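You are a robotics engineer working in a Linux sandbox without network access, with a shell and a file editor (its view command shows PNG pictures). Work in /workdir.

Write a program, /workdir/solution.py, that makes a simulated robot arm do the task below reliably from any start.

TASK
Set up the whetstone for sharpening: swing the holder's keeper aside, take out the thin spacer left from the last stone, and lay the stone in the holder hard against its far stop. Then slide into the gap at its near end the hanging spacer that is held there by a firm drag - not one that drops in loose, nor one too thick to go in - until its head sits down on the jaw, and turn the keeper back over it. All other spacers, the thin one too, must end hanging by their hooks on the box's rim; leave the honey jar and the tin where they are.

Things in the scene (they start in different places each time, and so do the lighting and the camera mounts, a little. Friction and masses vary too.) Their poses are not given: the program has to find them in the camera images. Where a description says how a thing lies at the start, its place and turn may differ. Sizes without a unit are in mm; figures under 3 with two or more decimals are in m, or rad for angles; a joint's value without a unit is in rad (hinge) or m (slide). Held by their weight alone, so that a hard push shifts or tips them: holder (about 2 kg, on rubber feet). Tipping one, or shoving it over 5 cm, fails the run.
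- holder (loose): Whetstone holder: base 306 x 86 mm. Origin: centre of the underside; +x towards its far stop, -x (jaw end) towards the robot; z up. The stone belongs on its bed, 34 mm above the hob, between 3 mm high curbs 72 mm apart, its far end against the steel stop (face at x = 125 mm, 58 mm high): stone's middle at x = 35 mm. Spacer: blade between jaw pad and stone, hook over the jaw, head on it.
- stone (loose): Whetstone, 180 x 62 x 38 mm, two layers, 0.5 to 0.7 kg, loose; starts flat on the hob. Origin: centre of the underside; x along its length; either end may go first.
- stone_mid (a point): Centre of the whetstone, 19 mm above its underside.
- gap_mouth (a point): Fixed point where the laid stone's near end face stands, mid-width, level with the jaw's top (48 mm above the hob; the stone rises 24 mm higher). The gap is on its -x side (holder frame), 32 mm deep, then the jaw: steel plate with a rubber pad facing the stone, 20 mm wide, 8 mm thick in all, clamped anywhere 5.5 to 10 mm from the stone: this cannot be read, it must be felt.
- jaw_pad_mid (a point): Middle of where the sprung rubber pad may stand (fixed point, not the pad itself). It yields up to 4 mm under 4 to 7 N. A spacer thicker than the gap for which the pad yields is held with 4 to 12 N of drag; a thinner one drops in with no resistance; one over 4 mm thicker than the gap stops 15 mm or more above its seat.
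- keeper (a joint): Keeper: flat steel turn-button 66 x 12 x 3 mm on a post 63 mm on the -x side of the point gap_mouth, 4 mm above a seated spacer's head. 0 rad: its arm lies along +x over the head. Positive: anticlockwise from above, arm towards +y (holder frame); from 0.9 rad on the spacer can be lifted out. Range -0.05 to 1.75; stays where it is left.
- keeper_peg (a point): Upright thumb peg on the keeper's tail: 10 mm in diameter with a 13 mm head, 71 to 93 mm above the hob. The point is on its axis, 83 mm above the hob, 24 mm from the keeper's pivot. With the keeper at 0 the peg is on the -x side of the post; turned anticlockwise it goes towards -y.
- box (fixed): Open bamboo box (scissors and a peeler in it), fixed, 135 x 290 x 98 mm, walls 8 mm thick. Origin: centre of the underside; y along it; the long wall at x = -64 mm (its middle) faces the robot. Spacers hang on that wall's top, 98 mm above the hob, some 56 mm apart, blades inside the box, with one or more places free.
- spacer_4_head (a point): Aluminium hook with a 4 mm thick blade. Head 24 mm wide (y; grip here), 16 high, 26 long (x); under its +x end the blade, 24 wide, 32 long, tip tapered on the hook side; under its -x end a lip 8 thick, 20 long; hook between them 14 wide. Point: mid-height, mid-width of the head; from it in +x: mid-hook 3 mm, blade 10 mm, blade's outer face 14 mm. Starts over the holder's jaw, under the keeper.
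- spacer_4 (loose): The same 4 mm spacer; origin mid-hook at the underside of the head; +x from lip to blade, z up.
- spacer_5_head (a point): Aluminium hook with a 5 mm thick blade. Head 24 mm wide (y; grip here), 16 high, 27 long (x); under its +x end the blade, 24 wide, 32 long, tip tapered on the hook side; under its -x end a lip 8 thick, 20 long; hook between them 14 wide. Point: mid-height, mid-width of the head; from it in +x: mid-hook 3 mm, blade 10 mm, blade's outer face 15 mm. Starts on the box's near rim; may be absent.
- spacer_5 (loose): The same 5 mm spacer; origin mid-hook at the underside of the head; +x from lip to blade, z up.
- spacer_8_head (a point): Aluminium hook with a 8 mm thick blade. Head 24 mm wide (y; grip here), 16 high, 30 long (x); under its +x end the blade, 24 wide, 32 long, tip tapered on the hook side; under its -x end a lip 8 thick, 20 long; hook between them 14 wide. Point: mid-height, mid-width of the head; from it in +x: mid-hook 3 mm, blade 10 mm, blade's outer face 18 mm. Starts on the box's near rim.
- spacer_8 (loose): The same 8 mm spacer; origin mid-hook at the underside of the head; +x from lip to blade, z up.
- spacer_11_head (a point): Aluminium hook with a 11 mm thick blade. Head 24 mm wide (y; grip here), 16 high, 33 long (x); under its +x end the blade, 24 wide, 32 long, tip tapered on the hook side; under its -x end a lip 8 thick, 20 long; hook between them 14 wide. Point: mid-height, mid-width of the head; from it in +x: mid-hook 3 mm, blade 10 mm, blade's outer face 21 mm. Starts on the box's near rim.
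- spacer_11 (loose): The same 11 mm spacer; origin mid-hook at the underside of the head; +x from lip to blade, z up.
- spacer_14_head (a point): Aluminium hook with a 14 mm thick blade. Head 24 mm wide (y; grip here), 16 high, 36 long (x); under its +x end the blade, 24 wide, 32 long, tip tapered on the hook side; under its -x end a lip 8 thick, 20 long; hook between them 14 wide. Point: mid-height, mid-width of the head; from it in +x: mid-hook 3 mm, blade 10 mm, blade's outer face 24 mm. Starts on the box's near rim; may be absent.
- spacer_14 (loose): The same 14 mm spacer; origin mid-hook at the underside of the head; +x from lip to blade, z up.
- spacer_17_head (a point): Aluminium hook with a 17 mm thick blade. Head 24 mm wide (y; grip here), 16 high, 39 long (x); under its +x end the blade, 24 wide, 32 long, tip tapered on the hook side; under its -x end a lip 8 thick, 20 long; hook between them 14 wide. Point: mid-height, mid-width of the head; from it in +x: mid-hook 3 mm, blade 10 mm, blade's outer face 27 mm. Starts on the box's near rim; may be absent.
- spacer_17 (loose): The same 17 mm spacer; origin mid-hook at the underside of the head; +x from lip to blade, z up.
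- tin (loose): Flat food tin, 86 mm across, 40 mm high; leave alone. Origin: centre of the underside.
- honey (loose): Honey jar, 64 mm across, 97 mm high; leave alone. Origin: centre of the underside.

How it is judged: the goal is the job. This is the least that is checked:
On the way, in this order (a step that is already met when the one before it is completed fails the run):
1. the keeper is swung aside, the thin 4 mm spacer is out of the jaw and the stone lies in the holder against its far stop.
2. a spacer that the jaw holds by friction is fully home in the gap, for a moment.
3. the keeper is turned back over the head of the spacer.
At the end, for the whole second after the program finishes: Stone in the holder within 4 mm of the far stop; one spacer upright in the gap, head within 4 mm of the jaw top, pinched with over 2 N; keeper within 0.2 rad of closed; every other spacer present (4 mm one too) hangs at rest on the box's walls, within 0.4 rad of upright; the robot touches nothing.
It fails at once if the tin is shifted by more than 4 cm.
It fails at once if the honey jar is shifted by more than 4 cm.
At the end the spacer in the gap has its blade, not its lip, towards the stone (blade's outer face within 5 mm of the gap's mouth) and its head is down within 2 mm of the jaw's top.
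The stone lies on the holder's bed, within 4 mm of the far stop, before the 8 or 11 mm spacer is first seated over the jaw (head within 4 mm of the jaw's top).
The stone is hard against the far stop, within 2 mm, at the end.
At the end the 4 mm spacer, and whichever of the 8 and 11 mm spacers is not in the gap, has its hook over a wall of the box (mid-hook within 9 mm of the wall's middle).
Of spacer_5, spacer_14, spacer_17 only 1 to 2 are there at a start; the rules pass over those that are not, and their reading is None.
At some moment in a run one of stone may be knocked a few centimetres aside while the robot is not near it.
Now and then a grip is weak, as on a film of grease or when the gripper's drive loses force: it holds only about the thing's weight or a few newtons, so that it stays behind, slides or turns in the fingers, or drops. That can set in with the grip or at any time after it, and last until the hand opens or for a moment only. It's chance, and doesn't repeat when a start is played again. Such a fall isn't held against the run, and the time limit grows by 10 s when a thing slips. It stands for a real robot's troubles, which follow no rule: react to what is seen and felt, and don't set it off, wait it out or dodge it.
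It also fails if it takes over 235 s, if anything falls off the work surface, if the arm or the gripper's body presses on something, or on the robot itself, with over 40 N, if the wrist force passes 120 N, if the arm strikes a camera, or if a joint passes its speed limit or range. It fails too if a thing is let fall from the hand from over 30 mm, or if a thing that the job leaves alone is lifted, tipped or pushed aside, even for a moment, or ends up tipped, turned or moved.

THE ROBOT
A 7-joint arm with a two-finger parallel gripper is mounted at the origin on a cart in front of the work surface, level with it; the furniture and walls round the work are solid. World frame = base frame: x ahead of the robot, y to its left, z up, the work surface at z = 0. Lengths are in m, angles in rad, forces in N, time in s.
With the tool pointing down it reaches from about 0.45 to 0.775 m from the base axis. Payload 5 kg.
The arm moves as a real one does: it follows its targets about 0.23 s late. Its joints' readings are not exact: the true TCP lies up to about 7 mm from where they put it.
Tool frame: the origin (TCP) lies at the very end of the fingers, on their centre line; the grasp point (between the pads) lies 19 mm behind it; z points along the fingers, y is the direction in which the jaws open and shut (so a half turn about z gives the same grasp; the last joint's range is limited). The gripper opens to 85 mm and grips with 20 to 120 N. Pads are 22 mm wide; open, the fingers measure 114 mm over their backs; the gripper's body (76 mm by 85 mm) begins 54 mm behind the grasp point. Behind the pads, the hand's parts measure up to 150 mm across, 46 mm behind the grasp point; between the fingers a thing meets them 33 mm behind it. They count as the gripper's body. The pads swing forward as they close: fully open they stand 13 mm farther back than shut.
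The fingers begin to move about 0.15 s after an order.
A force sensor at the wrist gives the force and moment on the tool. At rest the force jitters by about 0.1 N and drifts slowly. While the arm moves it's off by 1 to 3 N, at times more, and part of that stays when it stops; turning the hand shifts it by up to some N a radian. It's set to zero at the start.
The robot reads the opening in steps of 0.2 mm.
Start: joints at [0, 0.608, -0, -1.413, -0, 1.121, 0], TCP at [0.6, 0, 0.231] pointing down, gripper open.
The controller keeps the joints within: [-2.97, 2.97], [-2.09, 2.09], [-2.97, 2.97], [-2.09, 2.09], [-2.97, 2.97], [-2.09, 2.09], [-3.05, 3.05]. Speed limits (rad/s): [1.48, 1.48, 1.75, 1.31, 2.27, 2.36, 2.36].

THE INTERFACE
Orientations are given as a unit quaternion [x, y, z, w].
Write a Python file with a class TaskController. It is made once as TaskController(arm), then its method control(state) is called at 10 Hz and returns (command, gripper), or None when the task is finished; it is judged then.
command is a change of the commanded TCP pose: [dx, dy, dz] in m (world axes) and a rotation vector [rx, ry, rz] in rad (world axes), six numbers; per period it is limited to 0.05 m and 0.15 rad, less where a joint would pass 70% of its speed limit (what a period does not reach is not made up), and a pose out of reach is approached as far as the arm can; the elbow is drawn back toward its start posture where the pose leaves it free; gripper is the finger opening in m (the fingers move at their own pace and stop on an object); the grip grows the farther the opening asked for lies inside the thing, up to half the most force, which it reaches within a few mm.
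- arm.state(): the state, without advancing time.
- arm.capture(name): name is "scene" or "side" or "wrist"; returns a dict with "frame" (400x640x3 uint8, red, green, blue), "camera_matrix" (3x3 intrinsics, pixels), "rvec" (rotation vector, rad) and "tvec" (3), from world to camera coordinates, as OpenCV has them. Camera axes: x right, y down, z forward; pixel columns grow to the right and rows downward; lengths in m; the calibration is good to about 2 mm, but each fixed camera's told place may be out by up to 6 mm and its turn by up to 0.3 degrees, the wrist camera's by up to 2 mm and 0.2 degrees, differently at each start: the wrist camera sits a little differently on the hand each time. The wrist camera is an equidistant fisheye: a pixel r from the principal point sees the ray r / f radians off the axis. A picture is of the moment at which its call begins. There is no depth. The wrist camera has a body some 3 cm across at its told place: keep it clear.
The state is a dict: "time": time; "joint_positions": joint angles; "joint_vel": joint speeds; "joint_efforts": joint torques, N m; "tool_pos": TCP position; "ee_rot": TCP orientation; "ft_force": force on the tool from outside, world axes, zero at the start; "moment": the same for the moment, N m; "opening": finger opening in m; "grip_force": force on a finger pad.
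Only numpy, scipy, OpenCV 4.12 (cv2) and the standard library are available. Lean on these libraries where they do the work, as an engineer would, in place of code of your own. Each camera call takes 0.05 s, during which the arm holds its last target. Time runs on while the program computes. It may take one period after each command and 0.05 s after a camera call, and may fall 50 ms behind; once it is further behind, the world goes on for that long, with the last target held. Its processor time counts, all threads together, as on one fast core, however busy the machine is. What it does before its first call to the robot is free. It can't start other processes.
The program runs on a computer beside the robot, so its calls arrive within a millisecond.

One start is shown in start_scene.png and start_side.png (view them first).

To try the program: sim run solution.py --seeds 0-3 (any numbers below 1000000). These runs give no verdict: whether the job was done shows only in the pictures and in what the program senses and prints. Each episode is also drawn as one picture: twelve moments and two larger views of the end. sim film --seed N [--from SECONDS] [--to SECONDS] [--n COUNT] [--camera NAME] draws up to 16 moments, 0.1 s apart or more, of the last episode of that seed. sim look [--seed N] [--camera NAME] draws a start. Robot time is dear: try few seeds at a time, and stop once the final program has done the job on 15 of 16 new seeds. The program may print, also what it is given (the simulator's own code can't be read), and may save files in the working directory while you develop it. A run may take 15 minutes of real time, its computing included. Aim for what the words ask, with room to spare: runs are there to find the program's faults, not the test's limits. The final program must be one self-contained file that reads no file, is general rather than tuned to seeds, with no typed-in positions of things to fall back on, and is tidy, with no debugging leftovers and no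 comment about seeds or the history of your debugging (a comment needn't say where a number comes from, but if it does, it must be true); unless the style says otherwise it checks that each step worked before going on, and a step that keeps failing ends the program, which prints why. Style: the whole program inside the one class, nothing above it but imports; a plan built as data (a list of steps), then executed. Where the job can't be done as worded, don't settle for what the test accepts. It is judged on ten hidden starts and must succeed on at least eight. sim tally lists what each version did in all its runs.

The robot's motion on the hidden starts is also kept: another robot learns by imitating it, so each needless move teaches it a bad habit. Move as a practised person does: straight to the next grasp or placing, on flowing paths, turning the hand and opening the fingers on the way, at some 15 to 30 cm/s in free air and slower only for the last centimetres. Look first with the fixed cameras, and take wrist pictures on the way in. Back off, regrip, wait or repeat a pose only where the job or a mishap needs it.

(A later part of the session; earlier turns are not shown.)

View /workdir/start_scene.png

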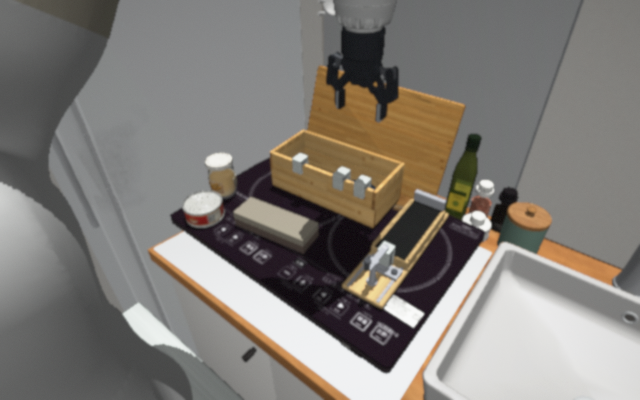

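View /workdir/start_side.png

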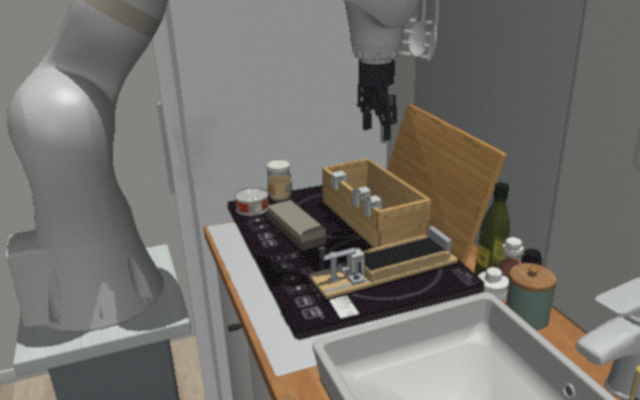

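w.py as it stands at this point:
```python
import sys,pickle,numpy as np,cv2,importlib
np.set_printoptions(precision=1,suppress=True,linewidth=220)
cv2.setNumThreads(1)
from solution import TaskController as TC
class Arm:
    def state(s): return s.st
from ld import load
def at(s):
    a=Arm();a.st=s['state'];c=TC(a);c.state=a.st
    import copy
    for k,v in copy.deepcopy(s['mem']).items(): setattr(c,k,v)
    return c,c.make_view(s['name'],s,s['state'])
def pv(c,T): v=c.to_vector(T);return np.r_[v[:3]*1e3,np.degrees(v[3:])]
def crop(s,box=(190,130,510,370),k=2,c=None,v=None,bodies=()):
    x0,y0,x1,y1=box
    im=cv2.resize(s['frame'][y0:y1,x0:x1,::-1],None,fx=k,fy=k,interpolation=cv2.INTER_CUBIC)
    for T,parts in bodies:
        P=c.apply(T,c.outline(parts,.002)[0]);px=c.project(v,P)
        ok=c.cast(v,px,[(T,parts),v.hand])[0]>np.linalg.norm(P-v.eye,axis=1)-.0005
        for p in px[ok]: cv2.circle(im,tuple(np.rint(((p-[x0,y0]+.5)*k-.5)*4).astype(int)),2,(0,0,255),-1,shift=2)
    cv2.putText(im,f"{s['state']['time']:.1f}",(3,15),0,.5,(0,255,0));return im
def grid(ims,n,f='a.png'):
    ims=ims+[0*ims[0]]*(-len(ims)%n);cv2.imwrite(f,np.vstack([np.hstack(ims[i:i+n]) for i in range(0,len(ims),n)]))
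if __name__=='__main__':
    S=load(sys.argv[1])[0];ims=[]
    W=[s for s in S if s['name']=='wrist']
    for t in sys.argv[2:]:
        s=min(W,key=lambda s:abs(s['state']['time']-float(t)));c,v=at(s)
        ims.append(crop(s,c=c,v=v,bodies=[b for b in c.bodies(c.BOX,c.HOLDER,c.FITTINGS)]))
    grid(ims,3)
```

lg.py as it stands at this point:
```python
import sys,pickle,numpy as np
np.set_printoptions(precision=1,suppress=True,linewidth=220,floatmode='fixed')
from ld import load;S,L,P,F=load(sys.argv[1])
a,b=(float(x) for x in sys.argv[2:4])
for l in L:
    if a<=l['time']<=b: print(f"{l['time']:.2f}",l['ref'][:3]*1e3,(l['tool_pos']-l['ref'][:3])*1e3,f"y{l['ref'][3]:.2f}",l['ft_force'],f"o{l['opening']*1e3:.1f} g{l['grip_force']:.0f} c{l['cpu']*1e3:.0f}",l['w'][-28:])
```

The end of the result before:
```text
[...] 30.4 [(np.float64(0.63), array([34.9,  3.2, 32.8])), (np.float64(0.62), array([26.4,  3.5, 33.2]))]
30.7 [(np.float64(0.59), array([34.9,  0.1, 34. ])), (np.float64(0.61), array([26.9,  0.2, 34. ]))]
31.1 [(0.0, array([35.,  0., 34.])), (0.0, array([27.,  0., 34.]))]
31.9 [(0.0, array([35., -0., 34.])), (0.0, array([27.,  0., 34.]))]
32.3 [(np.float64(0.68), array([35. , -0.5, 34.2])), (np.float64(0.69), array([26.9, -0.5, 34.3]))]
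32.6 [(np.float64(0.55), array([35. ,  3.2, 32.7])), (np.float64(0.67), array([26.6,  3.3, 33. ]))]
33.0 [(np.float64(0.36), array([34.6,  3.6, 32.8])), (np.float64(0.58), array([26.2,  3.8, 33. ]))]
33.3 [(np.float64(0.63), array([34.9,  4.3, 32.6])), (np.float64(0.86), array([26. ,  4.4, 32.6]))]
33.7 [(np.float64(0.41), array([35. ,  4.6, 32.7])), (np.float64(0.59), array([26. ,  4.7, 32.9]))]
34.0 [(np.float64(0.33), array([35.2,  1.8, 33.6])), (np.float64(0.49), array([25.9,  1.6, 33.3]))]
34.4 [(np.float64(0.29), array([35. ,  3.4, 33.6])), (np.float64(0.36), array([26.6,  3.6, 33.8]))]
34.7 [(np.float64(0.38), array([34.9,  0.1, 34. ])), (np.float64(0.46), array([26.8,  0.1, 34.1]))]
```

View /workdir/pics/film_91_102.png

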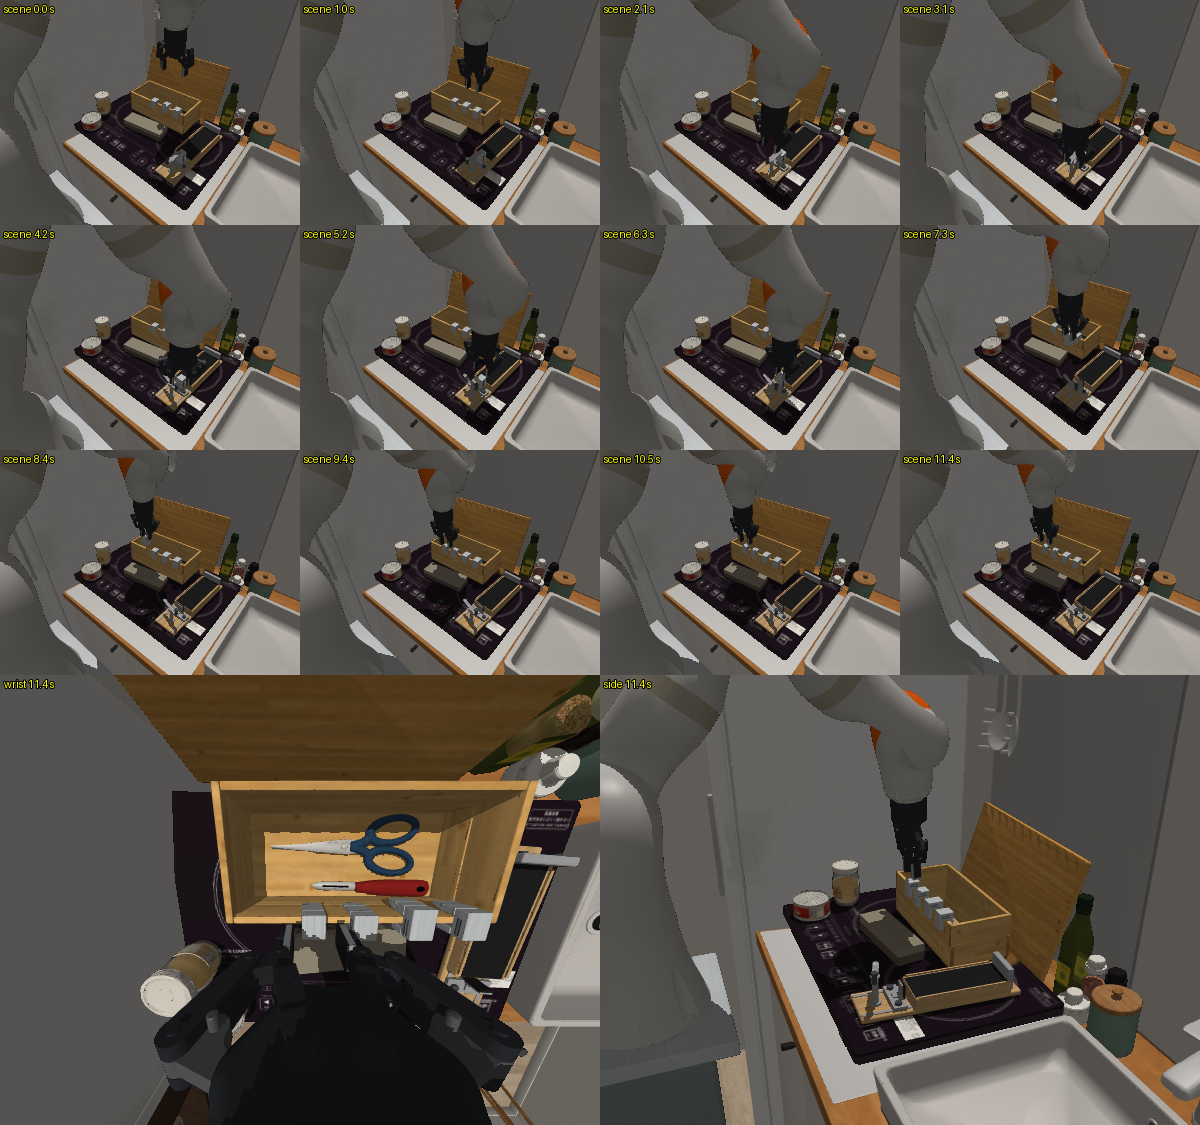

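```bash
cd /workdir && cat > t15.py <<'E'
from w import *
from itertools import product
S=load('30307')[0];c,v=at(S[-1]);p=c.where(c.stone)
print(pv(c,np.linalg.inv(c.box)@p)+[67.5,0,0,0,0,0],[round(s.pose[1,3]*1e3) for s in c.spacers],pv(c,p))
for z in (3,12,19,24):
  for y in (-2,0,2):
    print(z,y,np.array([c.room(c.hand_points(c.within_reach(p@c.frame(a/1e3,y/1e3,z/1e3)),c.WIDE))*1e3 for a in range(-80,81,8)]))
E
python3 t15.py; python3 lg.py 31673 27.5 28.5|cut -c1-100; python3 lg.py 31673 53 59|cut -c1-140; python3 w.py 31673 6.5 7.5 8.5 9.5 55.5 61.3
```

View /workdir/a.png

```text
[-70.   -4.1   2.6 -83.2  -0.    0. ] [52, -109, -55, 1] [502.6  62.4  -0.  -82.   -0.   -0. ]
3 -2 [6.2 0.  0.  0.  0.  0.  0.  0.  0.  0.  0.  0.  0.  0.  0.  0.  0.  0.  0.  0.  0. ]
3 0 [6.5 0.  0.  0.  0.  0.  0.  0.  0.  0.  0.  0.  0.  0.  0.  0.  0.  0.  0.  0.  0. ]
3 2 [6.7 0.  0.  0.  0.  0.  0.  0.  0.  0.  0.  0.  0.  0.  0.  0.  0.  0.  0.  0.  0. ]
12 -2 [6.2 0.  0.  0.  0.  0.  0.  0.  0.  0.  0.  0.  0.  0.  0.  0.  0.  0.  0.  0.  0. ]
12 0 [6.5 0.  0.  0.  0.  0.  0.  0.  0.  0.  0.  0.  0.  0.  0.  0.  0.  0.  0.  0.  0. ]
12 2 [6.7 0.  0.  0.  0.  0.  0.  0.  0.  0.  0.  0.  0.  0.  0.  0.  0.  0.  0.  0.  0. ]
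19 -2 [6.2 0.  0.  0.  0.  0.  0.  0.  0.  0.  0.  0.  0.  0.  0.  0.  0.  0.  0.  0.  0. ]
19 0 [6.5 0.  0.  0.  0.  0.  0.  0.  0.  0.  0.  0.  0.  0.  0.  0.  0.  0.  0.  0.  0. ]
19 2 [6.7 0.  0.  0.  0.  0.  0.  0.  0.  0.  0.  0.  0.  0.  0.  0.  0.  0.  0.  0.  0. ]
24 -2 [6.2 0.  0.  0.  0.  0.  0.  0.  0.  0.  0.  0.  0.  0.  0.  0.  0.  0.  0.  0.  0. ]
24 0 [6.5 0.  0.  0.  0.  0.  0.  0.  0.  0.  0.  0.  0.  0.  0.  0.  0.  0.  0.  0.  0. ]
24 2 [6.7 0.  0.  0.  0.  0.  0.  0.  0.  0.  0.  0.  0.  0.  0.  0.  0.  0.  0.  0.  0. ]
27.52 [ 473.5 -110.6  160.0] [-22.8 -64.2 -13.4] y0.01 [ 0.0 -1.4 -0.5] o22.9 g32 c0 r/clear_away/ha
27.62 [482.1 -87.1 159.8] [-25.6 -72.7  -5.6] y0.01 [-0.8 -1.0 -0.3] o22.9 g32 c111 r/clear_away/han
27.77 [490.7 -63.5 159.7] [-24.6 -70.3  -0.6] y0.01 [-0.4 -1.2 -0.2] o22.9 g32 c0 r/clear_away/hang/
27.88 [499.3 -39.9 159.7] [-26.1 -74.9   0.1] y0.00 [ 0.3 -1.1 -0.2] o22.9 g32 c0 r/clear_away/hang/
27.98 [507.8 -16.6 159.3] [-26.8 -77.2   0.6] y0.00 [ 0.2 -1.3 -0.5] o22.9 g32 c71 r/clear_away/hang
28.12 [516.4   6.9 159.2] [-24.6 -70.9   0.6] y-0.00 [-1.2 -0.5 -0.7] o22.9 g32 c1 r/clear_away/hang
28.23 [525.0  30.5 159.1] [-26.0 -74.9   0.5] y-0.00 [-0.6 -1.0 -1.1] o22.9 g32 c0 r/clear_away/hang
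28.32 [533.8  53.1 159.8] [-27.0 -76.5  -0.3] y-0.01 [-0.2 -1.0 -0.3] o22.9 g32 c76 r/clear_away/han
28.48 [542.4  76.5 159.8] [-24.9 -70.2  -0.5] y-0.01 [-0.1 -0.3 -0.1] o22.9 g32 c0 r/clear_away/hang
53.09 [ 443.7 -176.4  147.0] [17.3 54.3 13.2] y0.02 [-0.6  0.8 -1.5] o22.9 g35 c0 spacer/try_in_gap/reach/move
53.19 [ 440.5 -187.3  136.3] [15.0 47.0 22.8] y0.03 [-0.2  0.5 -0.6] o22.9 g35 c0 spacer/try_in_gap/reach/move
53.29 [ 437.3 -197.4  125.5] [13.2 40.4 29.8] y0.02 [-1.1  0.0 -0.6] o22.9 g35 c196 spacer/try_in_gap/reach/move
53.44 [ 437.2 -197.8  116.7] [ 7.4 22.0 29.5] y0.02 [-0.7  0.0 -0.3] o22.9 g35 c2 spacer/try_in_gap/reach/move
53.54 [ 437.2 -197.8  107.9] [ 4.6 13.0 30.1] y0.02 [-0.2 -0.5 -0.6] o22.9 g35 c0 spacer/try_in_gap/reach/move
53.64 [ 437.2 -197.5   99.0] [ 2.4  5.9 30.0] y0.02 [ 0.1 -0.8 -0.7] o22.9 g35 c160 spacer/try_in_gap/reach/move
53.79 [ 437.9 -197.5   96.0] [-0.2  0.6 20.9] y0.02 [-0.4 -0.7 -0.9] o23.7 g12 c0 /try_in_gap/slide_down/nudge
53.89 [ 438.6 -197.5   93.0] [-1.2 -0.2 16.6] y0.02 [-0.4 -0.1 -0.7] o22.9 g31 c0 /try_in_gap/slide_down/nudge
53.99 [ 439.3 -197.4   90.5] [-1.8 -0.3 12.7] y0.02 [-0.5  0.3 -1.1] o22.8 g32 c0 /try_in_gap/slide_down/nudge
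54.09 [ 440.0 -197.4   89.2] [-2.2 -0.2  9.0] y0.02 [-0.6 -0.1 -0.7] o22.8 g32 c0 /try_in_gap/slide_down/nudge
54.19 [ 440.7 -197.4   88.6] [-2.3 -0.1  6.0] y0.02 [-0.2  0.4 -1.1] o22.8 g32 c0 /try_in_gap/slide_down/nudge
54.29 [ 441.4 -197.4   88.3] [-2.3 -0.1  3.8] y0.02 [-0.4 -0.0 -0.9] o22.8 g32 c0 /try_in_gap/slide_down/nudge
54.39 [ 442.1 -197.4   88.1] [-2.4 -0.1  2.2] y0.02 [-0.4 -0.1 -0.7] o22.8 g32 c0 /try_in_gap/slide_down/nudge
54.49 [ 440.3 -197.4   85.1] [-0.0  0.0  4.1] y0.02 [-2.5 -0.0  0.5] o22.8 g32 c0 /try_in_gap/slide_down/nudge
54.59 [ 440.2 -197.4   82.1] [0.4 0.1 6.3] y0.02 [-4.5  0.1  2.1] o22.8 g32 c0 /try_in_gap/slide_down/nudge
54.69 [ 440.1 -197.4   79.1] [0.4 0.0 8.2] y0.02 [-3.4  0.0  1.4] o22.8 g32 c0 /try_in_gap/slide_down/nudge
54.79 [ 440.0 -197.4   76.1] [0.3 0.0 9.3] y0.02 [-2.5  0.1  1.1] o22.8 g32 c0 /try_in_gap/slide_down/nudge
54.89 [ 440.0 -197.4   73.1] [0.2 0.0 9.8] y0.02 [-1.7 -0.0  0.4] o22.8 g32 c0 /try_in_gap/slide_down/nudge
54.99 [ 440.0 -197.4   70.1] [ 0.1  0.0 10.0] y0.02 [-1.0  0.3  0.3] o22.8 g32 c0 /try_in_gap/slide_down/nudge
55.09 [ 440.0 -197.4   67.1] [ 0.1  0.0 10.0] y0.02 [-0.9  0.3 -0.5] o22.8 g32 c0 /try_in_gap/slide_down/nudge
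55.19 [ 440.0 -197.4   64.1] [ 0.1 -0.0 10.1] y0.02 [-1.3  0.5  4.3] o22.8 g32 c0 /try_in_gap/slide_down/nudge
55.29 [ 439.9 -197.4   61.1] [ 0.2 -0.1 10.2] y0.02 [-2.1  0.3 10.5] o22.9 g33 c0 /try_in_gap/slide_down/nudge
55.39 [ 439.9 -197.4   58.1] [ 0.2 -0.1 10.3] y0.02 [-1.1  0.3  6.8] o22.9 g33 c2 /try_in_gap/slide_down/nudge
55.49 [ 439.9 -197.4   56.6] [ 0.2 -0.1  8.8] y0.02 [-0.7  0.2  6.3] o22.9 g33 c0 /try_in_gap/slide_down/nudge
55.59 [ 439.9 -197.4   55.8] [ 0.2 -0.1  6.7] y0.02 [-0.2  0.2  5.9] o22.8 g32 c1 /try_in_gap/slide_down/nudge
55.69 [ 439.9 -197.4   55.3] [ 0.2 -0.1  4.6] y0.02 [ 0.0 -0.2  5.9] o22.8 g32 c2 /try_in_gap/slide_down/nudge
55.79 [ 439.9 -197.4   54.8] [ 0.2 -0.1  3.2] y0.02 [0.8 0.1 5.8] o22.8 g32 c0 /try_in_gap/slide_down/nudge
55.89 [ 440.0 -197.4   54.3] [ 0.1 -0.1  2.4] y0.02 [0.6 0.2 5.7] o22.8 g32 c0 /try_in_gap/slide_down/nudge
55.99 [ 440.0 -197.4   56.2] [ 0.2 -0.1 -0.3] y0.02 [-1.1  0.8 17.0] o22.9 g34 c3 cer/try_in_gap/release/pause
56.09 [ 440.0 -197.4   56.2] [ 0.3 -0.1 -0.5] y0.02 [-3.3  1.7 25.6] o22.9 g35 c0 cer/try_in_gap/release/pause
56.19 [ 440.0 -197.4   66.2] [  0.1  -0.1 -10.5] y0.02 [-0.4 -0.1 -0.0] o28.8 g0 c0 acer/try_in_gap/release/move
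56.29 [ 440.0 -197.4   76.2] [ -0.0   0.0 -19.8] y0.02 [-0.0  0.1 -0.2] o37.9 g0 c0 acer/try_in_gap/release/move
56.39 [ 440.0 -197.4   92.0] [ -0.1   0.0 -32.7] y0.02 [-0.1  0.1 -0.7] o38.0 g0 c41 turn_keeper/reach/move
56.54 [ 435.7 -198.7  110.3] [  4.3   1.3 -43.0] y0.07 [-0.5 -0.3 -0.8] o38.0 g0 c39 turn_keeper/reach/move
56.69 [ 426.8 -201.4  111.9] [ 13.1   3.9 -32.1] y0.16 [-0.4  0.0 -0.5] o38.0 g0 c0 turn_keeper/reach/move
56.79 [ 417.5 -204.2  111.9] [ 21.1   6.3 -21.3] y0.26 [ 0.2  0.2 -0.3] o38.0 g0 c0 turn_keeper/reach/move
56.89 [ 408.2 -207.0  111.8] [ 26.7   8.0 -11.1] y0.36 [0.1 0.2 0.9] o38.0 g0 c39 turn_keeper/reach/move
57.04 [ 398.9 -209.9  111.8] [27.4  8.2 -1.7] y0.46 [0.4 0.9 0.9] o38.0 g0 c0 turn_keeper/reach/move
57.14 [ 389.6 -212.7  111.7] [29.3  8.7 -0.1] y0.56 [-0.6 -0.2  1.3] o38.0 g0 c0 turn_keeper/reach/move
57.24 [ 381.8 -215.3  107.6] [28.9  8.8  4.2] y0.64 [-0.2 -0.2 -0.5] o38.0 g0 c39 turn_keeper/reach/move
57.39 [ 381.8 -215.3   98.7] [17.2  5.2 12.8] y0.64 [-0.3 -0.2  0.1] o38.0 g0 c0 turn_keeper/reach/move
57.49 [ 381.8 -215.3   89.9] [10.2  3.0 20.2] y0.64 [-0.7  0.3 -0.1] o38.0 g0 c0 turn_keeper/reach/move
57.59 [ 382.3 -215.4   80.8] [ 4.3  1.3 25.5] y0.64 [-1.1  0.1  0.6] o38.0 g0 c38 turn_keeper/reach/move
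57.74 [ 382.3 -215.4   80.8] [ 0.2 -0.0 17.3] y0.64 [-1.0  0.0  0.5] o38.0 g0 c0 turn_keeper/reach/pause
57.84 [ 380.1 -212.3   80.8] [ 2.0 -3.1 10.8] y0.64 [-0.8  0.2  0.1] o38.0 g0 c1 turn_keeper/move
57.94 [ 377.5 -209.5   80.8] [ 4.5 -5.7  5.3] y0.61 [-0.5 -0.4 -0.3] o38.0 g0 c1 turn_keeper/move
58.04 [ 374.7 -207.0   80.8] [ 6.8 -7.4  1.9] y0.52 [-0.5 -0.4 -0.2] o38.0 g0 c0 turn_keeper/move
58.14 [ 372.3 -204.0   80.8] [ 7.8 -8.7  0.7] y0.43 [-0.7 -0.5  0.1] o38.0 g0 c0 turn_keeper/move
58.24 [ 370.6 -200.6   80.8] [ 7.6 -9.9  0.3] y0.35 [ 0.8 -6.6  2.2] o38.0 g3 c0 turn_keeper/move
58.34 [ 369.5 -197.0   80.8] [  6.5 -11.4   0.2] y0.26 [ -2.3 -13.8   4.7] o38.0 g5 c0 turn_keeper/move
58.44 [ 369.0 -193.3   80.8] [  4.6 -12.2   0.1] y0.18 [ -2.5 -10.2   1.4] o38.0 g4 c1 turn_keeper/move
58.54 [ 369.0 -189.5   80.8] [  2.6 -12.6  -0.0] y0.10 [-2.6 -7.9  1.1] o38.0 g3 c0 turn_keeper/move
58.64 [ 369.5 -185.7   80.8] [  0.7 -12.7  -0.1] y0.03 [-3.6 -5.9  0.9] o38.0 g3 c0 turn_keeper/move
58.74 [ 369.5 -185.7   80.8] [-0.1 -9.1 -0.1] y0.03 [-2.4 -4.2  0.4] o38.0 g2 c0 turn_keeper/pause
58.84 [ 369.5 -185.7   80.8] [-0.3 -5.5 -0.1] y0.03 [-2.2 -4.6  0.7] o38.0 g2 c0 turn_keeper/pause
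58.94 [ 369.6 -188.8   88.6] [-0.4  0.4 -7.9] y0.03 [-2.1 -2.8 -0.1] o38.0 g1 c0 turn_keeper/move
```

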